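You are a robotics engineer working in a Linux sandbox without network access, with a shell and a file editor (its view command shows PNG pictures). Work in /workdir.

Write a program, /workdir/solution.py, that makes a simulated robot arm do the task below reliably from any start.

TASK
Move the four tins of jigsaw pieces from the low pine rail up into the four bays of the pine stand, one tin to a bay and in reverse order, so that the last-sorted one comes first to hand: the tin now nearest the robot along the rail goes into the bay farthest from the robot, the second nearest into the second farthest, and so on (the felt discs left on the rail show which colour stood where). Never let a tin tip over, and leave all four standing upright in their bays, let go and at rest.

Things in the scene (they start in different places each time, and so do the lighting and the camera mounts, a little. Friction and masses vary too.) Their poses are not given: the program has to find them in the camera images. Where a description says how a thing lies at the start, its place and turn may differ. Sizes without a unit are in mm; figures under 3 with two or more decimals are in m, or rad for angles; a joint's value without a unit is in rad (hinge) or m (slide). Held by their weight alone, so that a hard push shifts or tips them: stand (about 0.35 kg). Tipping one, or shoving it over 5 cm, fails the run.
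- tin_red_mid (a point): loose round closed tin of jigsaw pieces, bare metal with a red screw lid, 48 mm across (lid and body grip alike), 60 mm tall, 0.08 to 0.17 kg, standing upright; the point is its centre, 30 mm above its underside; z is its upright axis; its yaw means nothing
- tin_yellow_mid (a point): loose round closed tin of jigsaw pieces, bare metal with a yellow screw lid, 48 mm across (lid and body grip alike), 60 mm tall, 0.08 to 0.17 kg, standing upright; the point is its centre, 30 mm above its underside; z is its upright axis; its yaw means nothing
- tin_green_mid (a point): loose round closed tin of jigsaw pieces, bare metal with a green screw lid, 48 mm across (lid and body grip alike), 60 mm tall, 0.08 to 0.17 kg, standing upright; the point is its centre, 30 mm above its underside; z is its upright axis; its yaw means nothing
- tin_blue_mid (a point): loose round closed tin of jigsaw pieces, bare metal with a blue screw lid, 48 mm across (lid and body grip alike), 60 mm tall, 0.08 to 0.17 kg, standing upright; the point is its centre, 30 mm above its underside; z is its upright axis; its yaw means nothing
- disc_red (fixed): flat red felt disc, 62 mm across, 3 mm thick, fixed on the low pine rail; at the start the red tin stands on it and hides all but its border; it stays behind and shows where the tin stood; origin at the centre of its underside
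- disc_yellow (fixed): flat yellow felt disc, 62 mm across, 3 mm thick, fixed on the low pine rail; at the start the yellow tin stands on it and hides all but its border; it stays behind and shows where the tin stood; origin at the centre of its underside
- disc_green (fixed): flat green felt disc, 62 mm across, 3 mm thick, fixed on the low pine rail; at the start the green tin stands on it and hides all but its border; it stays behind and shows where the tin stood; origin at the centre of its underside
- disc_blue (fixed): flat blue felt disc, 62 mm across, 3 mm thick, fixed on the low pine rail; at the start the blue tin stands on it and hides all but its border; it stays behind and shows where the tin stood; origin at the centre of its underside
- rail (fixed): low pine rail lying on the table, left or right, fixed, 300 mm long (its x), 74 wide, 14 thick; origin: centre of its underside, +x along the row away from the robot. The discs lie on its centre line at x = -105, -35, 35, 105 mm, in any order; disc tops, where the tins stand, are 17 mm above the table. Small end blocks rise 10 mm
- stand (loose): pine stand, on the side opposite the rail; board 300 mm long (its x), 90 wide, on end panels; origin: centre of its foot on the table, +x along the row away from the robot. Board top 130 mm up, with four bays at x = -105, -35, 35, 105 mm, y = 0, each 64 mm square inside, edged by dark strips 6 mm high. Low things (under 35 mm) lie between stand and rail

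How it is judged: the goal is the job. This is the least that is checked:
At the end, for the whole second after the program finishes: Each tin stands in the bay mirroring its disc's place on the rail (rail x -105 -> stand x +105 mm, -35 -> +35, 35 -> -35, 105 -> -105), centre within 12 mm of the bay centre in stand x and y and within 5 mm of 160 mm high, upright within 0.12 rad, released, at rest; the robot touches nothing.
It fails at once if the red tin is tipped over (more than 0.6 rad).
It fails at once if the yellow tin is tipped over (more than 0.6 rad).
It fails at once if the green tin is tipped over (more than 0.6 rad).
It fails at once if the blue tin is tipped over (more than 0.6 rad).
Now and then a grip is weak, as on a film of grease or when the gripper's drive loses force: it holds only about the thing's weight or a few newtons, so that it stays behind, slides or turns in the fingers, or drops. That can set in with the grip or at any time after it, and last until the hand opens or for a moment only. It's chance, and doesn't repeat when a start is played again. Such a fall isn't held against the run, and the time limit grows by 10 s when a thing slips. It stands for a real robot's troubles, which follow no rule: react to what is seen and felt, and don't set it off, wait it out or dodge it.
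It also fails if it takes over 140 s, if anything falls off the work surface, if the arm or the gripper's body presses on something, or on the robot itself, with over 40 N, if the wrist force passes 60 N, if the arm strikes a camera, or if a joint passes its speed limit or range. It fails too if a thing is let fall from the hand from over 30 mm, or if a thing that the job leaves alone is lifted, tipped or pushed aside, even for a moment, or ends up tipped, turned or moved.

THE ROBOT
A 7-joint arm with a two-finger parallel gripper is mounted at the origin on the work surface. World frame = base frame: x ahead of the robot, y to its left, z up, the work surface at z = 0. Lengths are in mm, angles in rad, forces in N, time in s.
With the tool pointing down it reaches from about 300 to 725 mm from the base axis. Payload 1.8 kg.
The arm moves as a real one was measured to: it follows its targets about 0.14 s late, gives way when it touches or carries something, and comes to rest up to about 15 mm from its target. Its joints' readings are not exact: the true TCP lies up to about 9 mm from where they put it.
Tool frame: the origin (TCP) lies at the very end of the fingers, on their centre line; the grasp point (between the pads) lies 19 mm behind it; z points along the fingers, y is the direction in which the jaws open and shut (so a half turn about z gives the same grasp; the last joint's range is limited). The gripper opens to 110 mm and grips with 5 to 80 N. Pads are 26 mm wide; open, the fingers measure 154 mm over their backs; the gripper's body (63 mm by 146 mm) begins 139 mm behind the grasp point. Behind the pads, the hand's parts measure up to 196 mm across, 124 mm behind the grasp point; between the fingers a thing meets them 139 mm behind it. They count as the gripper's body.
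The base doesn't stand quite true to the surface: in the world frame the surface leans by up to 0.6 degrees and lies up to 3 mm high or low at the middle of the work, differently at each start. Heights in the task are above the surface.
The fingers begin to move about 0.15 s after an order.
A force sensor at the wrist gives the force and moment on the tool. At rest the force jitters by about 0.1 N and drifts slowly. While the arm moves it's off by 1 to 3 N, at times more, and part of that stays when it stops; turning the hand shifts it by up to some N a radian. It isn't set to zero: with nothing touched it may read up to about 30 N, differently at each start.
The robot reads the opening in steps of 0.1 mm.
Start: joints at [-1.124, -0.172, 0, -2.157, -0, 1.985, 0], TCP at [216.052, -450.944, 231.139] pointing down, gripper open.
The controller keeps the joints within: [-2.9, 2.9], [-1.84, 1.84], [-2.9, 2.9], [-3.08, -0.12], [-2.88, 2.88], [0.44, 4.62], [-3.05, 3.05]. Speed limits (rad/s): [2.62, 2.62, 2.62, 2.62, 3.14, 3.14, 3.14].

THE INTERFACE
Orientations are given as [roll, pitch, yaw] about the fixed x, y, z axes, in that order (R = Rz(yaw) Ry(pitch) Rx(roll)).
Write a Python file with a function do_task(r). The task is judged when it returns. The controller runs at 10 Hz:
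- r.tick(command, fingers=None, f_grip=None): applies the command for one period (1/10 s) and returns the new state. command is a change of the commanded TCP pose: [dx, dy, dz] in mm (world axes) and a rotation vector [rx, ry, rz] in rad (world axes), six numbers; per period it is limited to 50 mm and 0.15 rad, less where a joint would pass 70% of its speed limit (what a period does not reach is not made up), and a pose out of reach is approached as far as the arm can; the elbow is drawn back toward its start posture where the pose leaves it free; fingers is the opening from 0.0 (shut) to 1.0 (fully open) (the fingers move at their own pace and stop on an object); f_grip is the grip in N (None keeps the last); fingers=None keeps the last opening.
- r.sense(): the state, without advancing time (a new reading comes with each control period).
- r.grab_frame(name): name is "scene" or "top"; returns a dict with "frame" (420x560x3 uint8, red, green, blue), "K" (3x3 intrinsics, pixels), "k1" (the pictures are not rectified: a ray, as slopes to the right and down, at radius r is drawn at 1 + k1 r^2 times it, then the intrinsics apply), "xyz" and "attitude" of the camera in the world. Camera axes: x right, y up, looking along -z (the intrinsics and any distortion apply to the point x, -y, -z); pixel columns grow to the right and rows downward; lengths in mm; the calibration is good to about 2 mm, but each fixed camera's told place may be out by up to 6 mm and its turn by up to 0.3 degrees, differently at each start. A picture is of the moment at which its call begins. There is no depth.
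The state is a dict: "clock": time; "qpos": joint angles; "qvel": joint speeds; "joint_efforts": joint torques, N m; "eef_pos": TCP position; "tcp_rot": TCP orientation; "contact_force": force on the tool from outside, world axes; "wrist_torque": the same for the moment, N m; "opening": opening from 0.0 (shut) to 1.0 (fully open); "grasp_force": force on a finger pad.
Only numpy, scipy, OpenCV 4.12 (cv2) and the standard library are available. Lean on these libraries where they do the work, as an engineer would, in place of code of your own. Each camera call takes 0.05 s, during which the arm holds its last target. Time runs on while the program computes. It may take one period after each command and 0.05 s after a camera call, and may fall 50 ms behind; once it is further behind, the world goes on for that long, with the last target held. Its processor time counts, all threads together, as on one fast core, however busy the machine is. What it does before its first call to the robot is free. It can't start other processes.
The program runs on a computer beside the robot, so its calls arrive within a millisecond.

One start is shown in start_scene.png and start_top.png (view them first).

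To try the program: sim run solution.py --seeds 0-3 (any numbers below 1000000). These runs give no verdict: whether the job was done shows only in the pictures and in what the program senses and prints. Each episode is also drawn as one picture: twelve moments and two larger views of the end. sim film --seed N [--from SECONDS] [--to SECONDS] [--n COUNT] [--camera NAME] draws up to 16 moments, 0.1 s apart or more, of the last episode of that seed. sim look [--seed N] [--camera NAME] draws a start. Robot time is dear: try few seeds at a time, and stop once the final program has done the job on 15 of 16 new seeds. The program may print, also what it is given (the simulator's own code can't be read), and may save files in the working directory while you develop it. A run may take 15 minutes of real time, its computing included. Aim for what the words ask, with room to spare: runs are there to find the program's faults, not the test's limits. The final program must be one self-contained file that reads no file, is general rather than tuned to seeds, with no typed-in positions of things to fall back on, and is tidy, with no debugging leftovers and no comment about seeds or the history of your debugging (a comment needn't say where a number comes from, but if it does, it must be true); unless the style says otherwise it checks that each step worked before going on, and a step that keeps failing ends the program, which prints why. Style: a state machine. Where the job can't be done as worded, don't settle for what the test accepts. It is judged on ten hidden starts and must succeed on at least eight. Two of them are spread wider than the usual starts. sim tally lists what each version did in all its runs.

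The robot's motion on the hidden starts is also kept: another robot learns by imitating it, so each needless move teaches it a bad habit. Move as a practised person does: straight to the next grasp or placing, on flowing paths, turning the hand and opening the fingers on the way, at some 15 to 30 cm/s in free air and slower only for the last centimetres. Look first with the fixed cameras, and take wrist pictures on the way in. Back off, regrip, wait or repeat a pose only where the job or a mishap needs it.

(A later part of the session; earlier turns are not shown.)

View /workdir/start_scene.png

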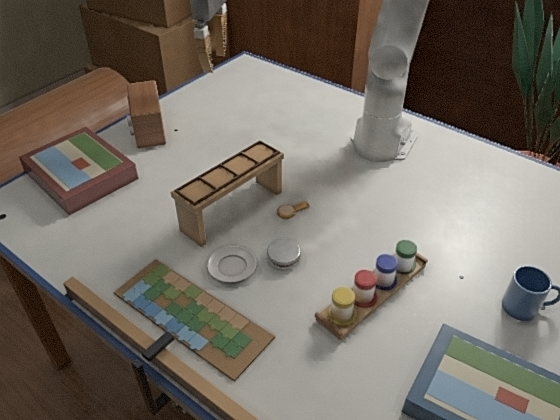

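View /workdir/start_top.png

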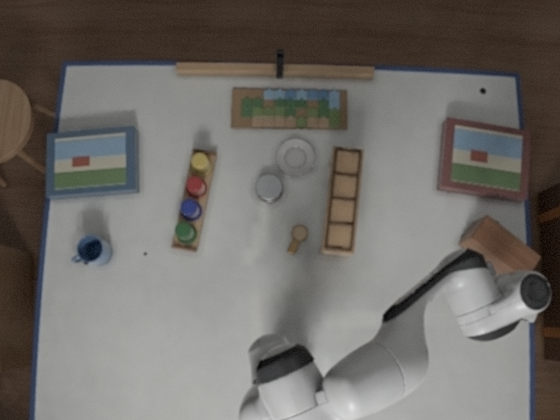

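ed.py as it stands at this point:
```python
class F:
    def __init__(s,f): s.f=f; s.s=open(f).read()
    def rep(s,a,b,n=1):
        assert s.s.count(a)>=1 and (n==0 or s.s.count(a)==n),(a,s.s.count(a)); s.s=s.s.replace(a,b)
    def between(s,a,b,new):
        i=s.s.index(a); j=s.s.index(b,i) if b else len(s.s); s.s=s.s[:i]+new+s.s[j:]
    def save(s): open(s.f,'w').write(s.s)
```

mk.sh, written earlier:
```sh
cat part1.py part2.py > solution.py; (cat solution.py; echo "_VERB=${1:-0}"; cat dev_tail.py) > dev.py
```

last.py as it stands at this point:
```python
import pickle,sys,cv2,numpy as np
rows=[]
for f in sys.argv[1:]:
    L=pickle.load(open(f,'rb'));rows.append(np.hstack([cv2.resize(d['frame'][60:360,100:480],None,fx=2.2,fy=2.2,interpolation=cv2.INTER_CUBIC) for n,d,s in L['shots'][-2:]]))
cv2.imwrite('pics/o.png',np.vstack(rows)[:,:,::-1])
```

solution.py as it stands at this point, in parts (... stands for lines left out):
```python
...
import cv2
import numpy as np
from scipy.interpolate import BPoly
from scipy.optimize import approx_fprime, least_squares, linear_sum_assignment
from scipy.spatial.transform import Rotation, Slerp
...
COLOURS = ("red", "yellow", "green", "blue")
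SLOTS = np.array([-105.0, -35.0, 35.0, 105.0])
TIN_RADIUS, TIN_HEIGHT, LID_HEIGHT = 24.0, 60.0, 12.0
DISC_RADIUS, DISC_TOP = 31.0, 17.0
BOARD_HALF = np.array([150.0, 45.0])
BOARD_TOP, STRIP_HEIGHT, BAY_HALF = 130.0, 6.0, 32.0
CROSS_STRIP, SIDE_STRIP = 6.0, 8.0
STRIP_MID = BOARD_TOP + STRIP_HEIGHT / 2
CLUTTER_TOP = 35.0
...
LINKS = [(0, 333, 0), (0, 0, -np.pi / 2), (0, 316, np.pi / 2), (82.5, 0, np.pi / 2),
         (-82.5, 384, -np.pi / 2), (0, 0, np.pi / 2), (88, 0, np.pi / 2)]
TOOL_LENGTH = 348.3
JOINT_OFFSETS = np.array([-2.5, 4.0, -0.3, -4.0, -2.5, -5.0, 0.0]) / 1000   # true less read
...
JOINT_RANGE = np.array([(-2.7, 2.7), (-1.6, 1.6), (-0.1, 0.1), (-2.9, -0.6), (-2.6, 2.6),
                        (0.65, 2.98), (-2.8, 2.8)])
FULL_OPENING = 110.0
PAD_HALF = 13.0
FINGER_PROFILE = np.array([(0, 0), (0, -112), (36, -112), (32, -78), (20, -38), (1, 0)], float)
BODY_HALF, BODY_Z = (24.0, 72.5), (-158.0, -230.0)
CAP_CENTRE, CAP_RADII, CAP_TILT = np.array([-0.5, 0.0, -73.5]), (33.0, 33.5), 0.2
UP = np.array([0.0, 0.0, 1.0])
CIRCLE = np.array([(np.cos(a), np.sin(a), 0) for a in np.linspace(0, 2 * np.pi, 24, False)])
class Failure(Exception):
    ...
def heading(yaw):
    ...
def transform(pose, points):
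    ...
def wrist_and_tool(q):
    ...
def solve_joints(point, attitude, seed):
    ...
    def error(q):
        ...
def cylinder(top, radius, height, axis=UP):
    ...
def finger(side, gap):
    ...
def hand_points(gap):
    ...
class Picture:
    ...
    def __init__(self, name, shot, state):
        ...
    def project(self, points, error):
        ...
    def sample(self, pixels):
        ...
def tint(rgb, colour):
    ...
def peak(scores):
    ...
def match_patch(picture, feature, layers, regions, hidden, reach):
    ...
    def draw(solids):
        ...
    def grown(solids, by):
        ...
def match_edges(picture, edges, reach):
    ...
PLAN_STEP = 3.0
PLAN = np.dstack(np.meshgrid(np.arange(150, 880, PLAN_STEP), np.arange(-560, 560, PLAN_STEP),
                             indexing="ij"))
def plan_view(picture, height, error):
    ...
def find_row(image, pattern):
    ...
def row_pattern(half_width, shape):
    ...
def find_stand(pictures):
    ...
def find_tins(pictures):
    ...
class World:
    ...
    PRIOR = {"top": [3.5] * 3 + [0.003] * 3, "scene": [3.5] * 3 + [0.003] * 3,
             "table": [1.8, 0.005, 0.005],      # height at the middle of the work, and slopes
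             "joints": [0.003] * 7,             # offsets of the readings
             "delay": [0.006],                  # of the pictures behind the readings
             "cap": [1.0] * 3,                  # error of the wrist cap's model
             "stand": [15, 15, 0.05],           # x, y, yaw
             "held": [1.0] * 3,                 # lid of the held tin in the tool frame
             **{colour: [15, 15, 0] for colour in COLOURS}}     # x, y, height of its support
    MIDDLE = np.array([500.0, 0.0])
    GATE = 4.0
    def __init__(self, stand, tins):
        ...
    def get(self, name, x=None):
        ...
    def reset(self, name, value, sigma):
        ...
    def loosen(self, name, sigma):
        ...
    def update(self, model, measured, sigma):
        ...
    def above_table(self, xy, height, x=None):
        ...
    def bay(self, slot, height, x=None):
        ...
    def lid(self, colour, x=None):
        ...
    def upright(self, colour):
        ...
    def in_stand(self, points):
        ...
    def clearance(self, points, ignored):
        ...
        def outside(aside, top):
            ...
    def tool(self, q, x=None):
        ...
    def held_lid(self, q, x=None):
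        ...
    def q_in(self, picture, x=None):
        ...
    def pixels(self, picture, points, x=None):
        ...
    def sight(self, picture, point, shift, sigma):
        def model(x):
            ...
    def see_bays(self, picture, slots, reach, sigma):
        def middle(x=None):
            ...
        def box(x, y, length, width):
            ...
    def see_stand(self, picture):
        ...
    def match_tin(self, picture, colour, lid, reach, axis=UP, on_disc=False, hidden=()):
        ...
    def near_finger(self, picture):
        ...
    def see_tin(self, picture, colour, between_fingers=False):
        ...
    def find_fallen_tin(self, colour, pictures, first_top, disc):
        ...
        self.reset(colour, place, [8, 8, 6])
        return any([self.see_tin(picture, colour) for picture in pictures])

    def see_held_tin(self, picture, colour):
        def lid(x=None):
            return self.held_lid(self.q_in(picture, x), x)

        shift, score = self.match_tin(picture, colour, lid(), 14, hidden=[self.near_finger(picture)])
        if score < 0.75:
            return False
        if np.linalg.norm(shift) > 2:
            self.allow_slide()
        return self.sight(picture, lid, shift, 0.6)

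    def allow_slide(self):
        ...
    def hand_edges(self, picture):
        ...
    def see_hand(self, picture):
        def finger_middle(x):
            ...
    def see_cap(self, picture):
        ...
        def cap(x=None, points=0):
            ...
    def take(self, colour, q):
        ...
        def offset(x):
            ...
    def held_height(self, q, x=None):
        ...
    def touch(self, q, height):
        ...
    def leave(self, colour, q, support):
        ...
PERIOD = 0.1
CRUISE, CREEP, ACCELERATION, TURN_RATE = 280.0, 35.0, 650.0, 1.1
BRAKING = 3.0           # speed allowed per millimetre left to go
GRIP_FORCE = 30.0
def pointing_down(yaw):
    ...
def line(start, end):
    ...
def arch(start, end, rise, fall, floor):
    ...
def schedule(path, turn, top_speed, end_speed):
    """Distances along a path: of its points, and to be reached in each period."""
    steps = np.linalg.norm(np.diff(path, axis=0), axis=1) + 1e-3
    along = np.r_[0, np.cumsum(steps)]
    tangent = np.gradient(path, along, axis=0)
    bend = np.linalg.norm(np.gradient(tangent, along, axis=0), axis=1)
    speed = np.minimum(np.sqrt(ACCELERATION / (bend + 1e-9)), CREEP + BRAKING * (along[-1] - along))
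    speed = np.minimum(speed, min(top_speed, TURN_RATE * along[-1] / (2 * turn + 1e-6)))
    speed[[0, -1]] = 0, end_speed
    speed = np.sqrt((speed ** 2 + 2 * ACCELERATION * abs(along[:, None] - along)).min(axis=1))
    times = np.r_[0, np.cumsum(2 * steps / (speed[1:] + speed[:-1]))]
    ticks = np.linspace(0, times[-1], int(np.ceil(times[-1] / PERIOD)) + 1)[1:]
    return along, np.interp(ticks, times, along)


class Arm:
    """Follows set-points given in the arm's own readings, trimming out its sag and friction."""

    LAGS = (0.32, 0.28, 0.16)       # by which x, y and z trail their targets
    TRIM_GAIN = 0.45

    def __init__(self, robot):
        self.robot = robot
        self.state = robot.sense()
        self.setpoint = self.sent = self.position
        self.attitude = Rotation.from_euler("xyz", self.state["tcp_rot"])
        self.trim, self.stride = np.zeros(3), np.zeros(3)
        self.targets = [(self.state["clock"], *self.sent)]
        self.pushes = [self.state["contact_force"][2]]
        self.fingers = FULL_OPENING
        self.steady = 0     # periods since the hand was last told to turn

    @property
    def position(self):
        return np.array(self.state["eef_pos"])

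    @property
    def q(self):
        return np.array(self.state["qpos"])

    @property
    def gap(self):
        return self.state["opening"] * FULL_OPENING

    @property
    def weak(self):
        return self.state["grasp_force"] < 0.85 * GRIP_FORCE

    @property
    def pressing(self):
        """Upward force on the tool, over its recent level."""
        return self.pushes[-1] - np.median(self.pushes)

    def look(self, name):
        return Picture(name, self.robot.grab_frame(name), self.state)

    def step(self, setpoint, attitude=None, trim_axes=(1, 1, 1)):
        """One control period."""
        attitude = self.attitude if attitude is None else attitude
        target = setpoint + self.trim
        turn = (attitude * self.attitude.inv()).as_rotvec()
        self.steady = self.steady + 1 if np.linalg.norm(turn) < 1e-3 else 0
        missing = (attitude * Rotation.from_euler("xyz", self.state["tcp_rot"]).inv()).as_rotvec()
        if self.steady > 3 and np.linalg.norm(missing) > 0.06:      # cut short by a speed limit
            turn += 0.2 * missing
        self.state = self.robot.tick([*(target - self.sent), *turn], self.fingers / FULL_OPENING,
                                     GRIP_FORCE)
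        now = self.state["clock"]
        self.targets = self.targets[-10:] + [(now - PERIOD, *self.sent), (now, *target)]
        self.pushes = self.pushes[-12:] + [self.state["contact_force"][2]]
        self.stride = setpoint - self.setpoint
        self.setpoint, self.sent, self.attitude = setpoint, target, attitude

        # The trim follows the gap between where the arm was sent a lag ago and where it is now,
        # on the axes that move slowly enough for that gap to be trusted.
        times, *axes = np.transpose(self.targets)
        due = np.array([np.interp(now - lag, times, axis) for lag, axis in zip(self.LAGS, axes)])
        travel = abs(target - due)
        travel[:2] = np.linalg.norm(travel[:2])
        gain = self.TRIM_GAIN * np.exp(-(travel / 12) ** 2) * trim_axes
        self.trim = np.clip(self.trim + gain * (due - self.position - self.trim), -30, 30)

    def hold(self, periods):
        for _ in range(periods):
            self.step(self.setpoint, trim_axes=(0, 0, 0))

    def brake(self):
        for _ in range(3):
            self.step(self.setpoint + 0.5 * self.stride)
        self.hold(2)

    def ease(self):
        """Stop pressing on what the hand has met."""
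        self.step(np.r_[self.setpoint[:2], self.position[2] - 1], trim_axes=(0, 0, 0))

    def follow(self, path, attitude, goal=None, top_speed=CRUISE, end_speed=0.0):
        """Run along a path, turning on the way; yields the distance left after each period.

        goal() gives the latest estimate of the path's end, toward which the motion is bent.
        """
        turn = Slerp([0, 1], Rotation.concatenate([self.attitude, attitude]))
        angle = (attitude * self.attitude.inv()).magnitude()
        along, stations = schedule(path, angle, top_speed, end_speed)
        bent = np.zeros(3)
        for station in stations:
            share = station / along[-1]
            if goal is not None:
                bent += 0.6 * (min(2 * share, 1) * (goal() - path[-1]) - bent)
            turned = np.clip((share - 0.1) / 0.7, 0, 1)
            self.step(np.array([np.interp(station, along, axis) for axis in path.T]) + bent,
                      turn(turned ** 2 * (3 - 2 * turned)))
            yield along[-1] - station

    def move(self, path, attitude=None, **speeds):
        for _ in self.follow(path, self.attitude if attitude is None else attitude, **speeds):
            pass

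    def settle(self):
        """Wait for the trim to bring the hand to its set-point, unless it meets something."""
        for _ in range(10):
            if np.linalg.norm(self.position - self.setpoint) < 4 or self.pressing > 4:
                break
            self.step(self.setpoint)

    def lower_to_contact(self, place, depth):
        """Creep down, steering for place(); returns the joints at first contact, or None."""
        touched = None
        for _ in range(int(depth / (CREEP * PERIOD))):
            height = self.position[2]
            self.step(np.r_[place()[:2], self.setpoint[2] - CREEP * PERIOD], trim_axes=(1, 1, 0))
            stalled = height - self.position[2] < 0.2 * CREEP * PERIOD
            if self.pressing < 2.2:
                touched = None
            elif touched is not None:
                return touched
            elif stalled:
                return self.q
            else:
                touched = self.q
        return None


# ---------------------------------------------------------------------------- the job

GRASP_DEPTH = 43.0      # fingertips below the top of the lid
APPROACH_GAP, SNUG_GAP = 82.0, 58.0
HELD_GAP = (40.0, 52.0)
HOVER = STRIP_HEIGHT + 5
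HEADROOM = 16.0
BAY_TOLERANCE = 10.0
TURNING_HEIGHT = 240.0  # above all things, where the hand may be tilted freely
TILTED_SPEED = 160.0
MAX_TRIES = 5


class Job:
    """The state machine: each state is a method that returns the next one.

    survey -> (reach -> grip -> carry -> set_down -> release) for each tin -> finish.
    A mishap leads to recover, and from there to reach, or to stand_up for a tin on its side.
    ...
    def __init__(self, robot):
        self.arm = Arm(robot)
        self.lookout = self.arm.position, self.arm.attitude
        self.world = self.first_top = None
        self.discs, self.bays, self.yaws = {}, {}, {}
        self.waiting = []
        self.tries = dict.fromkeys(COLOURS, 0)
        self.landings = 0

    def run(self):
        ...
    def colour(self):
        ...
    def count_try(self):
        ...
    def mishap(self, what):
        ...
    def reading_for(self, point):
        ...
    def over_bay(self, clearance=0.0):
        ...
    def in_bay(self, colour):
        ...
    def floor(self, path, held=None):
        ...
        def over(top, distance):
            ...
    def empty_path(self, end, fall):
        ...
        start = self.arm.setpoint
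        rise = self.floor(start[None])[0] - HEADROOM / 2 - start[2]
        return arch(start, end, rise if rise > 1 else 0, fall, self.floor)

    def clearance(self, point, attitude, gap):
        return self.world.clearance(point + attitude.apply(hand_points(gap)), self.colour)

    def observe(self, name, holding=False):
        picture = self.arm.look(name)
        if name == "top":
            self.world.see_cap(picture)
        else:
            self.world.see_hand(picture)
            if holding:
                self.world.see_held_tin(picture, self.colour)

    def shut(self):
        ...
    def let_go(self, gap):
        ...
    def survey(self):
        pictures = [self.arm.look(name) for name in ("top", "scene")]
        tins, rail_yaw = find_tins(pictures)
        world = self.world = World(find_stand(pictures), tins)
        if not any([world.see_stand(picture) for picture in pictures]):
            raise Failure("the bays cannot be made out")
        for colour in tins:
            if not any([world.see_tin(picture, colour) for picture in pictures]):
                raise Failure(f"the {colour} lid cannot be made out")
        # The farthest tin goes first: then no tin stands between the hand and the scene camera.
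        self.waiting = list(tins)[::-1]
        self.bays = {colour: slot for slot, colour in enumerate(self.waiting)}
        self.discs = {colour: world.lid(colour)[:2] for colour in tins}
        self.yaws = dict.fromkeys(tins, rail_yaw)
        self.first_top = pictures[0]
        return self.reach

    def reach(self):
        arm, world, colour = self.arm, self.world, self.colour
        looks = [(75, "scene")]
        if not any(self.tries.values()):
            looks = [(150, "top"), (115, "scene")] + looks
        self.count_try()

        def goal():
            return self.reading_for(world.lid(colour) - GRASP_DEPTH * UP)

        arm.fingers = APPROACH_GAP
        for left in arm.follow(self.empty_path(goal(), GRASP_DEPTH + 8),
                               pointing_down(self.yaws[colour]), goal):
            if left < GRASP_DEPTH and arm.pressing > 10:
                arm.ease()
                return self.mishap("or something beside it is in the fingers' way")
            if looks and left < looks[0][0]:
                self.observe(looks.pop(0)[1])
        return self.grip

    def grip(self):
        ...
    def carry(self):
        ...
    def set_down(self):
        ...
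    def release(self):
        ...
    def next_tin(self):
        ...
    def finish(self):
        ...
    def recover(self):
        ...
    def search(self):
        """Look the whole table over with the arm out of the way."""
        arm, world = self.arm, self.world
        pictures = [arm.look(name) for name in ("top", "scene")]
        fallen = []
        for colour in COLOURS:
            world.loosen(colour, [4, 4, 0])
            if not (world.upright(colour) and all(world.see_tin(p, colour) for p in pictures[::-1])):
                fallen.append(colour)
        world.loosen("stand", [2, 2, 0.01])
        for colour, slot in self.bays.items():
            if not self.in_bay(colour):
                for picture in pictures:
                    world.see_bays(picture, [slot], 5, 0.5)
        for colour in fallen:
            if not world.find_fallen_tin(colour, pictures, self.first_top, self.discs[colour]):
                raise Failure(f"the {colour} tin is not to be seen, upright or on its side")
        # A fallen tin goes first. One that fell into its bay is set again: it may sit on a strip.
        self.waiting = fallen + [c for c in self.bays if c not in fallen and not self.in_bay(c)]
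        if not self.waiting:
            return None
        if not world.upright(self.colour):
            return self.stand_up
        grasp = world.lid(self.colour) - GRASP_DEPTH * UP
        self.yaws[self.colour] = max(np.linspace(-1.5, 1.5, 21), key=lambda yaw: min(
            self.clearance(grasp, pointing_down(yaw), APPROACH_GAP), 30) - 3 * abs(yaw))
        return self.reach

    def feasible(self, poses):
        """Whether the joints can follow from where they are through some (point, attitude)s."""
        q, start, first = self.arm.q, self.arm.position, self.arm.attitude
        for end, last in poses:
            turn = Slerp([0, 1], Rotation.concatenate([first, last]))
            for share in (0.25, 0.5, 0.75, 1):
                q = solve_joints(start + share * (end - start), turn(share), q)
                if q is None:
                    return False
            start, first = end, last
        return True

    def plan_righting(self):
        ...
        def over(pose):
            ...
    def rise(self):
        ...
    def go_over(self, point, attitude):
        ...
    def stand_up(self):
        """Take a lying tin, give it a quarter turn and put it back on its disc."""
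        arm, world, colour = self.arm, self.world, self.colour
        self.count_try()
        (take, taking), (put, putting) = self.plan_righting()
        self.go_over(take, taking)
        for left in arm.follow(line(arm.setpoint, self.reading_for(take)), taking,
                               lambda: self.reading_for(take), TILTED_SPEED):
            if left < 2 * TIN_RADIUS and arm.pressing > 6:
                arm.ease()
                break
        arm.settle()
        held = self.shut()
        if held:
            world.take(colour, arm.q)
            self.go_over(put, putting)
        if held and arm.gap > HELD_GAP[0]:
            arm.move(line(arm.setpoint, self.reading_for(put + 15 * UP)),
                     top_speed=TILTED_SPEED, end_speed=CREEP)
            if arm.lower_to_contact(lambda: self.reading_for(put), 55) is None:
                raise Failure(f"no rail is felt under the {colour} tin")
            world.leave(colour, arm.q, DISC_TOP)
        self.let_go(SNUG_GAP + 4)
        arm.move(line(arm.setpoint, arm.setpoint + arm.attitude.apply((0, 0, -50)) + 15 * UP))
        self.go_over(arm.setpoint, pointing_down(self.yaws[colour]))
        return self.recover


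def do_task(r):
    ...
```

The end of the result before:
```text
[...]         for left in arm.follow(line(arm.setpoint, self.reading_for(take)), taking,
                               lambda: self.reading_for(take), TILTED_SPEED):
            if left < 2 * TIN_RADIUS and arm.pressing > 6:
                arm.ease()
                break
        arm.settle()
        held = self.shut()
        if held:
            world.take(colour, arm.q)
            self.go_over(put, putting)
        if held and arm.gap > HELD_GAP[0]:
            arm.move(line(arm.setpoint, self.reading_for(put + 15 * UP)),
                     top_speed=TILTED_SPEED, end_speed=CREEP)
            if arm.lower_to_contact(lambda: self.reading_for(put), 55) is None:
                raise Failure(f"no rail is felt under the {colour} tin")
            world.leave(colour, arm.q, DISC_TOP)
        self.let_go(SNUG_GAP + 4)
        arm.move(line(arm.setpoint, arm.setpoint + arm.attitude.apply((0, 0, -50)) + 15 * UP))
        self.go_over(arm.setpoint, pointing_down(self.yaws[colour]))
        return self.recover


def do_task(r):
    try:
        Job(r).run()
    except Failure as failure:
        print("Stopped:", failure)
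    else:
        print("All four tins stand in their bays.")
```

```bash
cd /workdir; python3 - <<'E'
from ed import F
f=F('part2.py')
f.rep("self.discs, self.bays, self.yaws = {}, {}, {}","self.discs, self.bays = {}, {}")
f.rep("self.world = self.first_top = None","self.world = self.first_top = self.rail_yaw = None")
f.rep("tins, rail_yaw = find_tins","tins, self.rail_yaw = find_tins")
f.rep("        self.yaws = dict.fromkeys(tins, rail_yaw)\n","")
f.rep("pointing_down(self.yaws[colour]), goal)","pointing_down(self.grasp_yaw()), goal)")
f.rep("pointing_down(self.yaws[colour]))","pointing_down(self.rail_yaw))")
f.rep('''        looks = [(75, "scene")]\n''','''        if not world.upright(colour):\n            return self.stand_up\n        looks = [(75, "scene")]\n''')
f.between("        if not self.waiting:\n            return None","    def feasible","        return self.reach if self.waiting else None\n\n")
f.rep("    def observe(",'''    def grasp_yaw(self):
        """Jaws across the rail; for a tin that stands elsewhere, where they have most room."""
        if self.world.get(self.colour)[2] == DISC_TOP:
            return self.rail_yaw
        grasp = self.world.lid(self.colour) - GRASP_DEPTH * UP

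        def merit(yaw):
            return min(self.clearance(grasp, pointing_down(yaw), APPROACH_GAP), 30) - 3 * abs(yaw)
        return max(np.linspace(-1.5, 1.5, 21), key=merit)

    def observe(''')
f.rep("            if not (world.upright(colour) and all(world.see_tin(p, colour) for p in pictures[::-1])):","            if not (world.upright(colour)\n                    and all(world.see_tin(picture, colour) for picture in pictures[::-1])):")
f.rep("    A mishap leads to recover, and from there to reach, or to stand_up for a tin on its side.","    A mishap leads by recover (and search) back to reach, or to stand_up for a tin on its side.")
f.save()
f=F('part1.py')
f.rep("        shift, score = self.match_tin(picture, colour, lid(), 14, hidden=[self.near_finger(picture)])","        shift, score = self.match_tin(picture, colour, lid(), 14,\n                                      hidden=[self.near_finger(picture)])")
f.save()
E
sh mk.sh; awk 'length>100{print FNR}' solution.py; sim run solution.py --seeds 1000-1007
```

```text
seed 1000: ran (35.36 s, 0.21 s of it while the program computed)
  peaks (forces smoothed over 0.04 s; joint_speed as a share of its limit): {'wrist_N': 6.78, 'joint_speed': 0.29}
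  printed:
    All four tins stand in their bays.
seed 1001: ran (35.69 s, 0.19 s of it while the program computed)
  peaks (forces smoothed over 0.04 s; joint_speed as a share of its limit): {'wrist_N': 6.54, 'joint_speed': 0.27}
  printed:
    All four tins stand in their bays.
seed 1002: ran (34.65 s, 0.2 s of it while the program computed)
  peaks (forces smoothed over 0.04 s; joint_speed as a share of its limit): {'wrist_N': 6.1, 'joint_speed': 0.3}
  printed:
    All four tins stand in their bays.
seed 1003: ran (35.25 s, 0.2 s of it while the program computed)
  peaks (forces smoothed over 0.04 s; joint_speed as a share of its limit): {'wrist_N': 5.95, 'joint_speed': 0.34}
  printed:
    All four tins stand in their bays.
seed 1004: ran (35.14 s, 0.19 s of it while the program computed)
  peaks (forces smoothed over 0.04 s; joint_speed as a share of its limit): {'wrist_N': 6.31, 'joint_speed': 0.27}
  printed:
    All four tins stand in their bays.
seed 1005: ran (36.23 s, 0.18 s of it while the program computed)
  peaks (forces smoothed over 0.04 s; joint_speed as a share of its limit): {'wrist_N': 7.32, 'joint_speed': 0.29}
  printed:
    All four tins stand in their bays.
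seed 1006: ran (36.28 s, 0.18 s of it while the program computed)
  peaks (forces smoothed over 0.04 s; joint_speed as a share of its limit): {'wrist_N': 6.58, 'joint_speed': 0.29}
  printed:
    The grip on the red tin is weak.
    All four tins stand in their bays.
seed 1007: ran (34.94 s, 0.19 s of it while the program computed)
  peaks (forces smoothed over 0.04 s; joint_speed as a share of its limit): {'wrist_N': 6.15, 'joint_speed': 0.33}
  printed:
    All four tins stand in their bays.
seed 1000 drawn, picture: /workdir/pics/film_40_1000.png
seed 1001 drawn, picture: /workdir/pics/film_40_1001.png
seed 1002 drawn, picture: /workdir/pics/film_40_1002.png
seed 1003 drawn, picture: /workdir/pics/film_40_1003.png
seed 1004 drawn, picture: /workdir/pics/film_40_1004.png
seed 1005 drawn, picture: /workdir/pics/film_40_1005.png
seed 1006 drawn, picture: /workdir/pics/film_40_1006.png
seed 1007 drawn, picture: /workdir/pics/film_40_1007.png
8 run
```

```bash
cd /workdir; cat > ends.py <<'E'
import sys,cv2,numpy as np
ims=[]
for f in sys.argv[1:]:
    a=cv2.imread(f)[675:,600:][70:370,90:500];a=cv2.resize(a,None,fx=1.55,fy=1.55,interpolation=cv2.INTER_CUBIC);cv2.putText(a,f[-8:-4],(5,25),0,.8,(0,255,255),2);ims.append(a)
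ims+=[ims[0]*0]*(-len(ims)%3)
cv2.imwrite('pics/o.png',np.vstack([np.hstack(ims[j:j+3]) for j in range(0,len(ims),3)]))
E
python3 ends.py pics/film_40_*.png
```

View /workdir/pics/o.png

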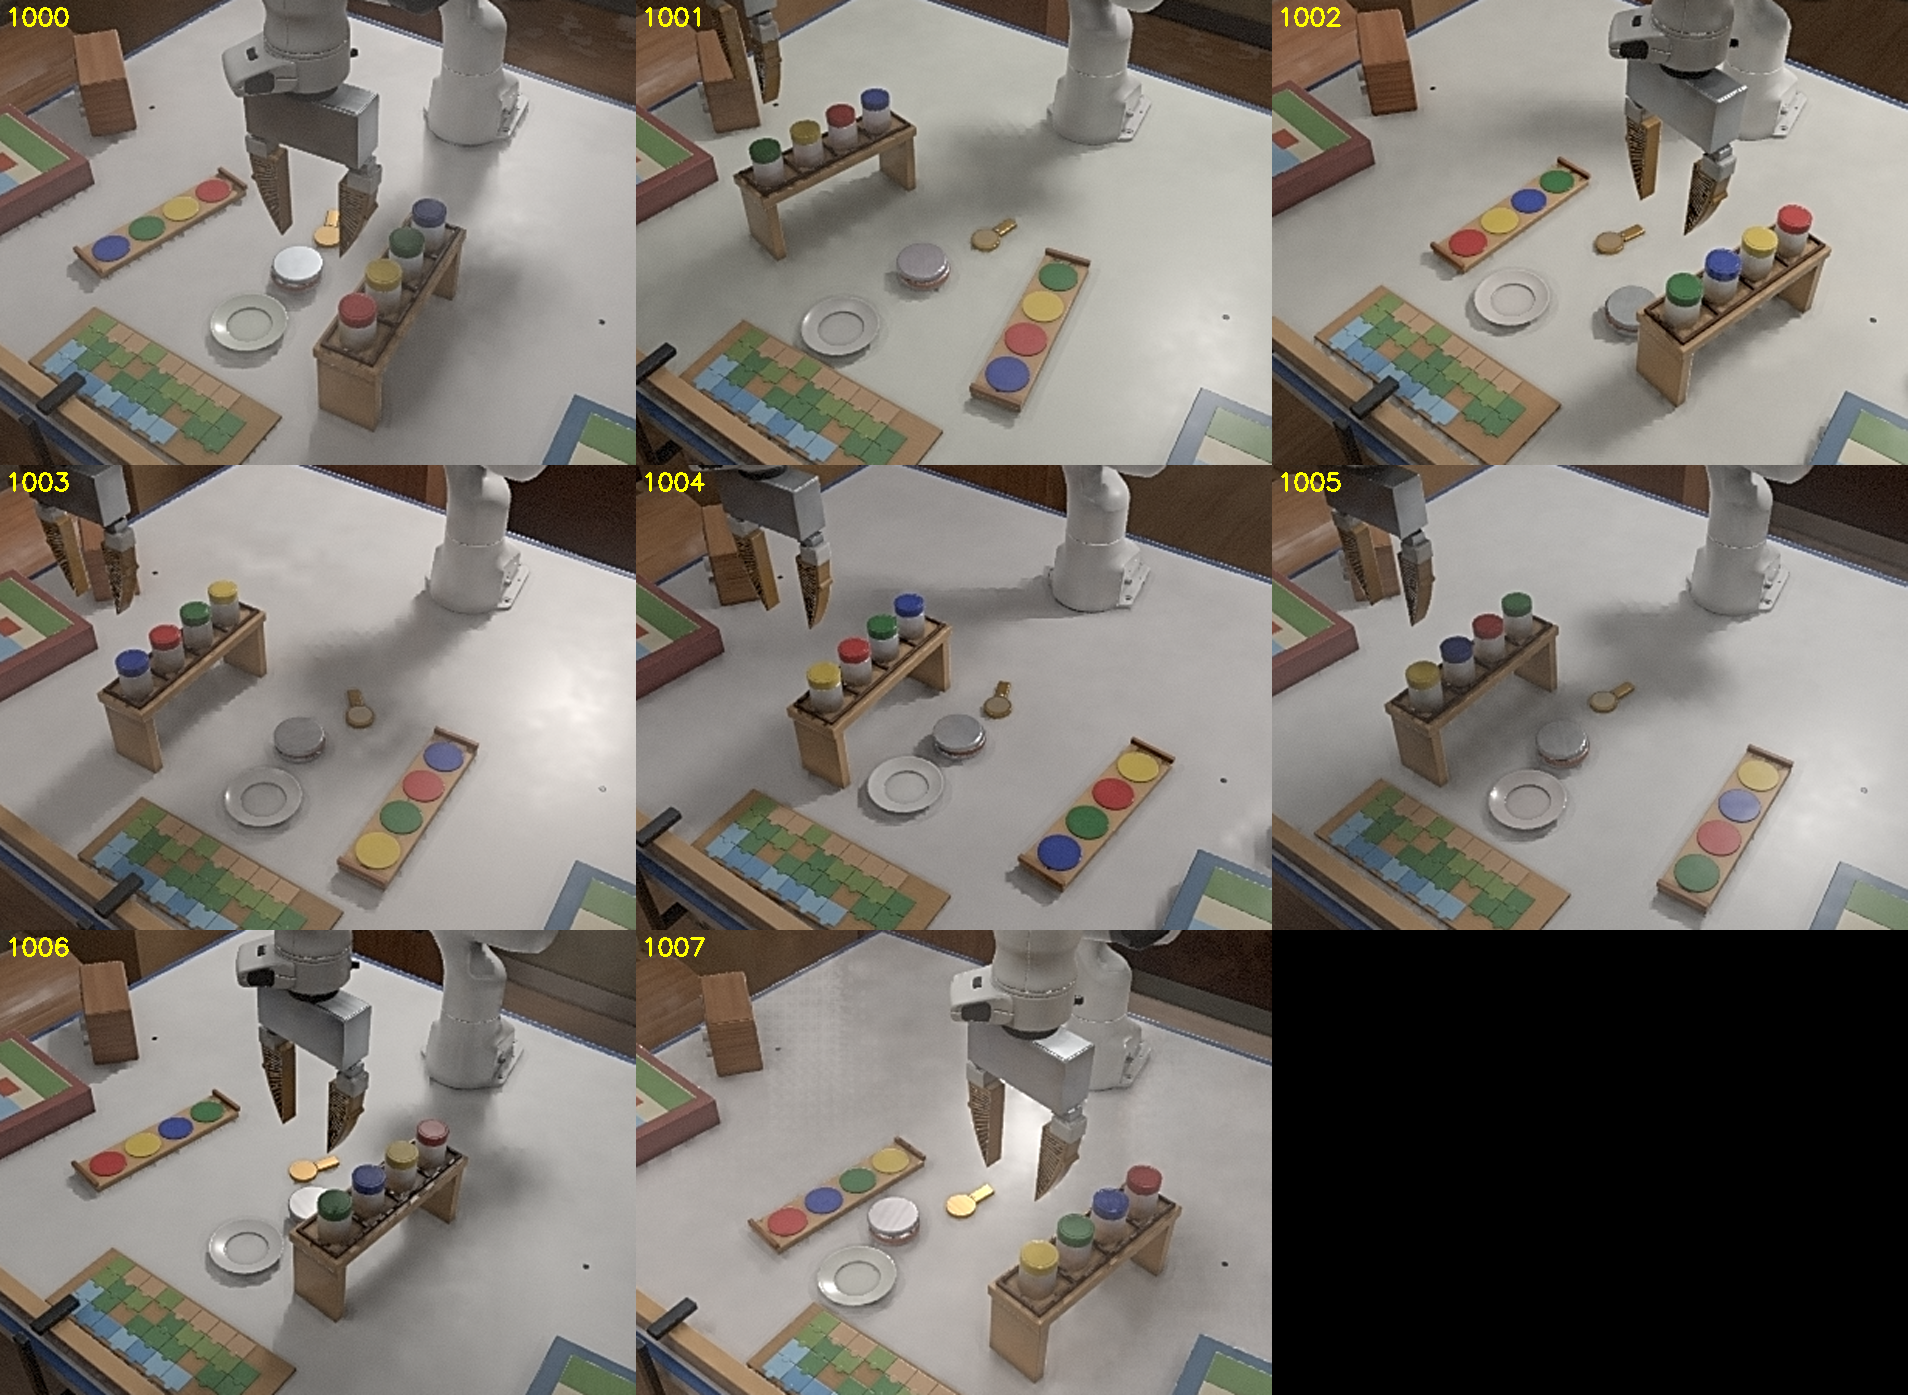

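```bash
cd /workdir; sim run solution.py --seeds 1008-1015 | grep -v drawn; python3 ends.py $(ls pics/film_*_10{08,09,10,11,12,13,14,15}.png); sim tally
```

View /workdir/pics/o.png

```text
seed 1008: ran (35.44 s, 0.19 s of it while the program computed)
  peaks (forces smoothed over 0.04 s; joint_speed as a share of its limit): {'wrist_N': 6.5, 'joint_speed': 0.33}
  printed:
    All four tins stand in their bays.
seed 1009: ran (35.64 s, 0.19 s of it while the program computed)
  peaks (forces smoothed over 0.04 s; joint_speed as a share of its limit): {'wrist_N': 6.09, 'joint_speed': 0.38}
  printed:
    All four tins stand in their bays.
seed 1010: ran (35.04 s, 0.19 s of it while the program computed)
  peaks (forces smoothed over 0.04 s; joint_speed as a share of its limit): {'wrist_N': 6.89, 'joint_speed': 0.27}
  printed:
    All four tins stand in their bays.
seed 1011: ran (34.85 s, 0.2 s of it while the program computed)
  peaks (forces smoothed over 0.04 s; joint_speed as a share of its limit): {'wrist_N': 6.06, 'joint_speed': 0.31}
  printed:
    All four tins stand in their bays.
seed 1012: ran (36.19 s, 0.19 s of it while the program computed)
  peaks (forces smoothed over 0.04 s; joint_speed as a share of its limit): {'wrist_N': 5.69, 'joint_speed': 0.36}
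  printed:
    All four tins stand in their bays.
seed 1013: ran (35.73 s, 0.18 s of it while the program computed)
  peaks (forces smoothed over 0.04 s; joint_speed as a share of its limit): {'wrist_N': 5.77, 'joint_speed': 0.31}
  printed:
    All four tins stand in their bays.
seed 1014: ran (35.96 s, 0.21 s of it while the program computed)
  peaks (forces smoothed over 0.04 s; joint_speed as a share of its limit): {'wrist_N': 6.47, 'joint_speed': 0.28}
  printed:
    All four tins stand in their bays.
seed 1015: ran (38.38 s, 0.18 s of it while the program computed)
  peaks (forces smoothed over 0.04 s; joint_speed as a share of its limit): {'wrist_N': 6.06, 'joint_speed': 0.45}
  printed:
    The yellow tin has slipped from the fingers.
    All four tins stand in their bays.
8 run
versions 1-1: 8 runs
version 2, probe.py: 2 runs, on seeds 0-1; peak wrist force 4 N, highest fall 0 mm, largest shift of a thing to be left alone 0 mm
version 3, dev.py: 2 runs, on seeds 2-3; peak wrist force 8 N, highest fall 0 mm, largest shift of a thing to be left alone 0 mm
version 4, dev.py: 8 runs, on seeds 4-11; peak wrist force 7 N, highest fall 0 mm, largest shift of a thing to be left alone 0 mm
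version 5, dev.py: 4 runs, on seeds 12-15; peak wrist force 6 N, highest fall 0 mm, largest shift of a thing to be left alone 0 mm
version 6, drop.py: 2 runs, on seeds 16-17; peak wrist force 7 N, highest fall 90 mm, largest shift of a thing to be left alone 0 mm
version 7, drop.py: 1 runs, on seeds 17; peak wrist force 2 N, highest fall 80 mm, largest shift of a thing to be left alone 0 mm
version 8, drop2.py: 1 runs, on seeds 18; peak wrist force 6 N, highest fall 0 mm, largest shift of a thing to be left alone 0 mm
version 9, drop3.py: 1 runs, on seeds 19; peak wrist force 6 N, highest fall 71 mm, largest shift of a thing to be left alone 33 mm
version 10, drop4.py: 1 runs, on seeds 20; peak wrist force 6 N, highest fall 58 mm, largest shift of a thing to be left alone 0 mm
version 11, drop2.py: 1 runs, on seeds 18; peak wrist force 6 N, highest fall 0 mm, largest shift of a thing to be left alone 0 mm
version 12, drop3.py: 1 runs, on seeds 19; peak wrist force 6 N, highest fall 34 mm, largest shift of a thing to be left alone 0 mm
version 13, solution.py as it stands: 16 runs, on seeds 1000-1015; peak wrist force 7 N, highest fall 0 mm, largest shift of a thing to be left alone 0 mm
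```

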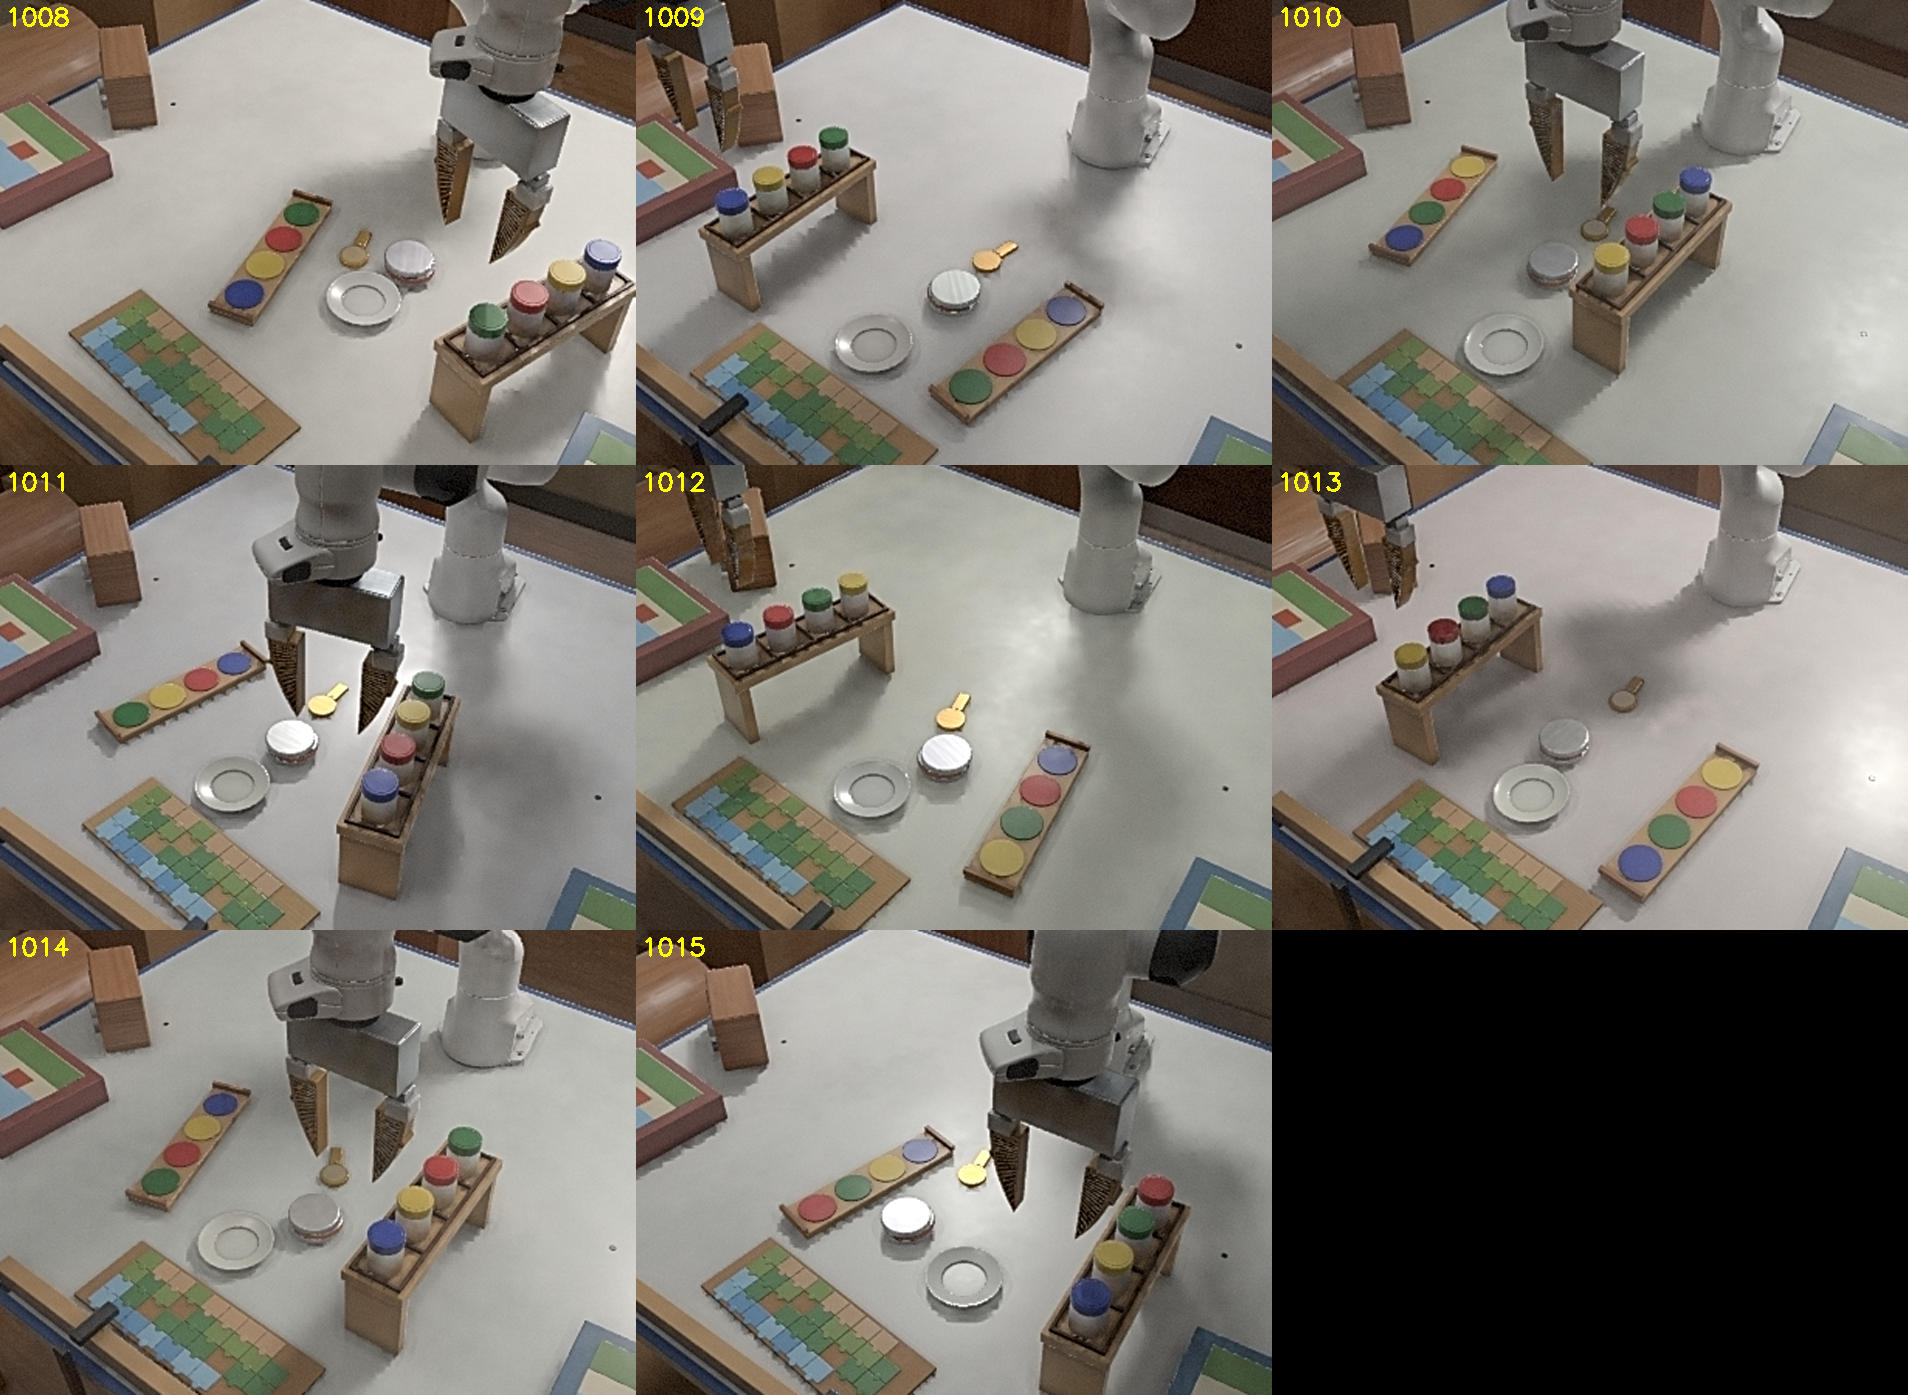

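```bash
cd /workdir; sim film --seed 1015 --from 19.5 --to 25 --n 12; cp $(ls -t pics/part_*1015.png | head -1) pics/o.png; grep -nE "open\(|pickle|seed|debug" solution.py
```

View /workdir/pics/o.png

```text
picture: /workdir/pics/part_3_1015.png
70:def solve_joints(point, attitude, seed):
71:    """Joint angles near seed that give a tool pose, or None if there are none in range."""
75:    fit = least_squares(error, np.clip(seed, *JOINT_RANGE.T), bounds=JOINT_RANGE.T, max_nfev=25)
```

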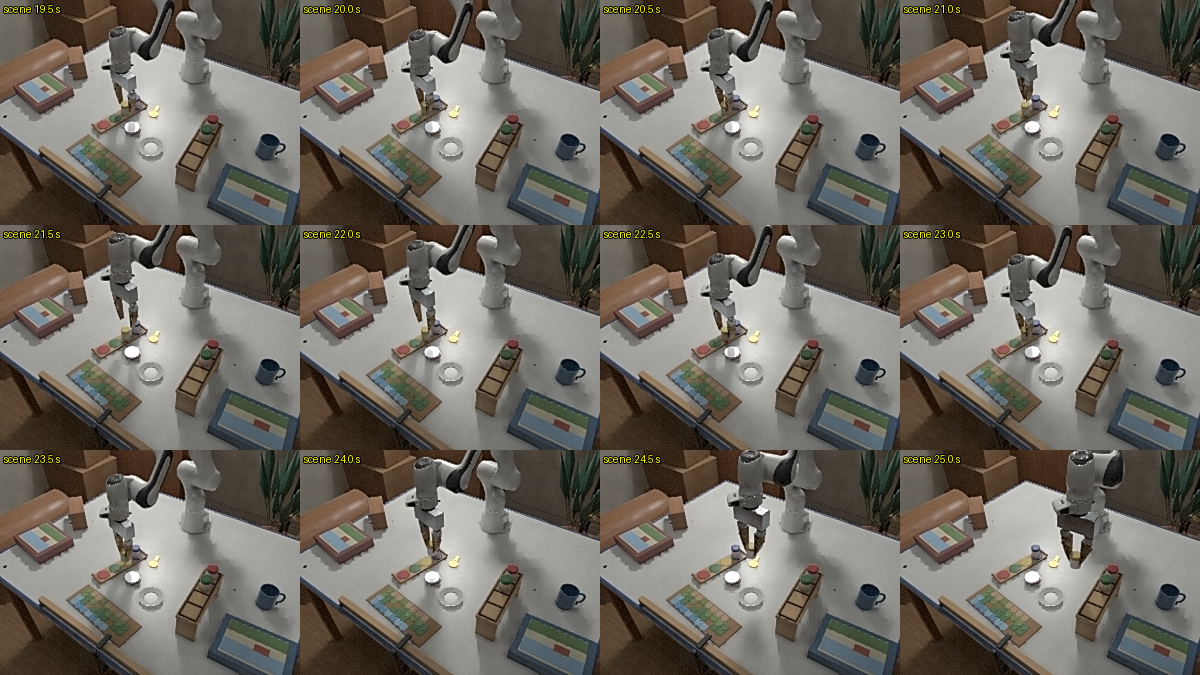

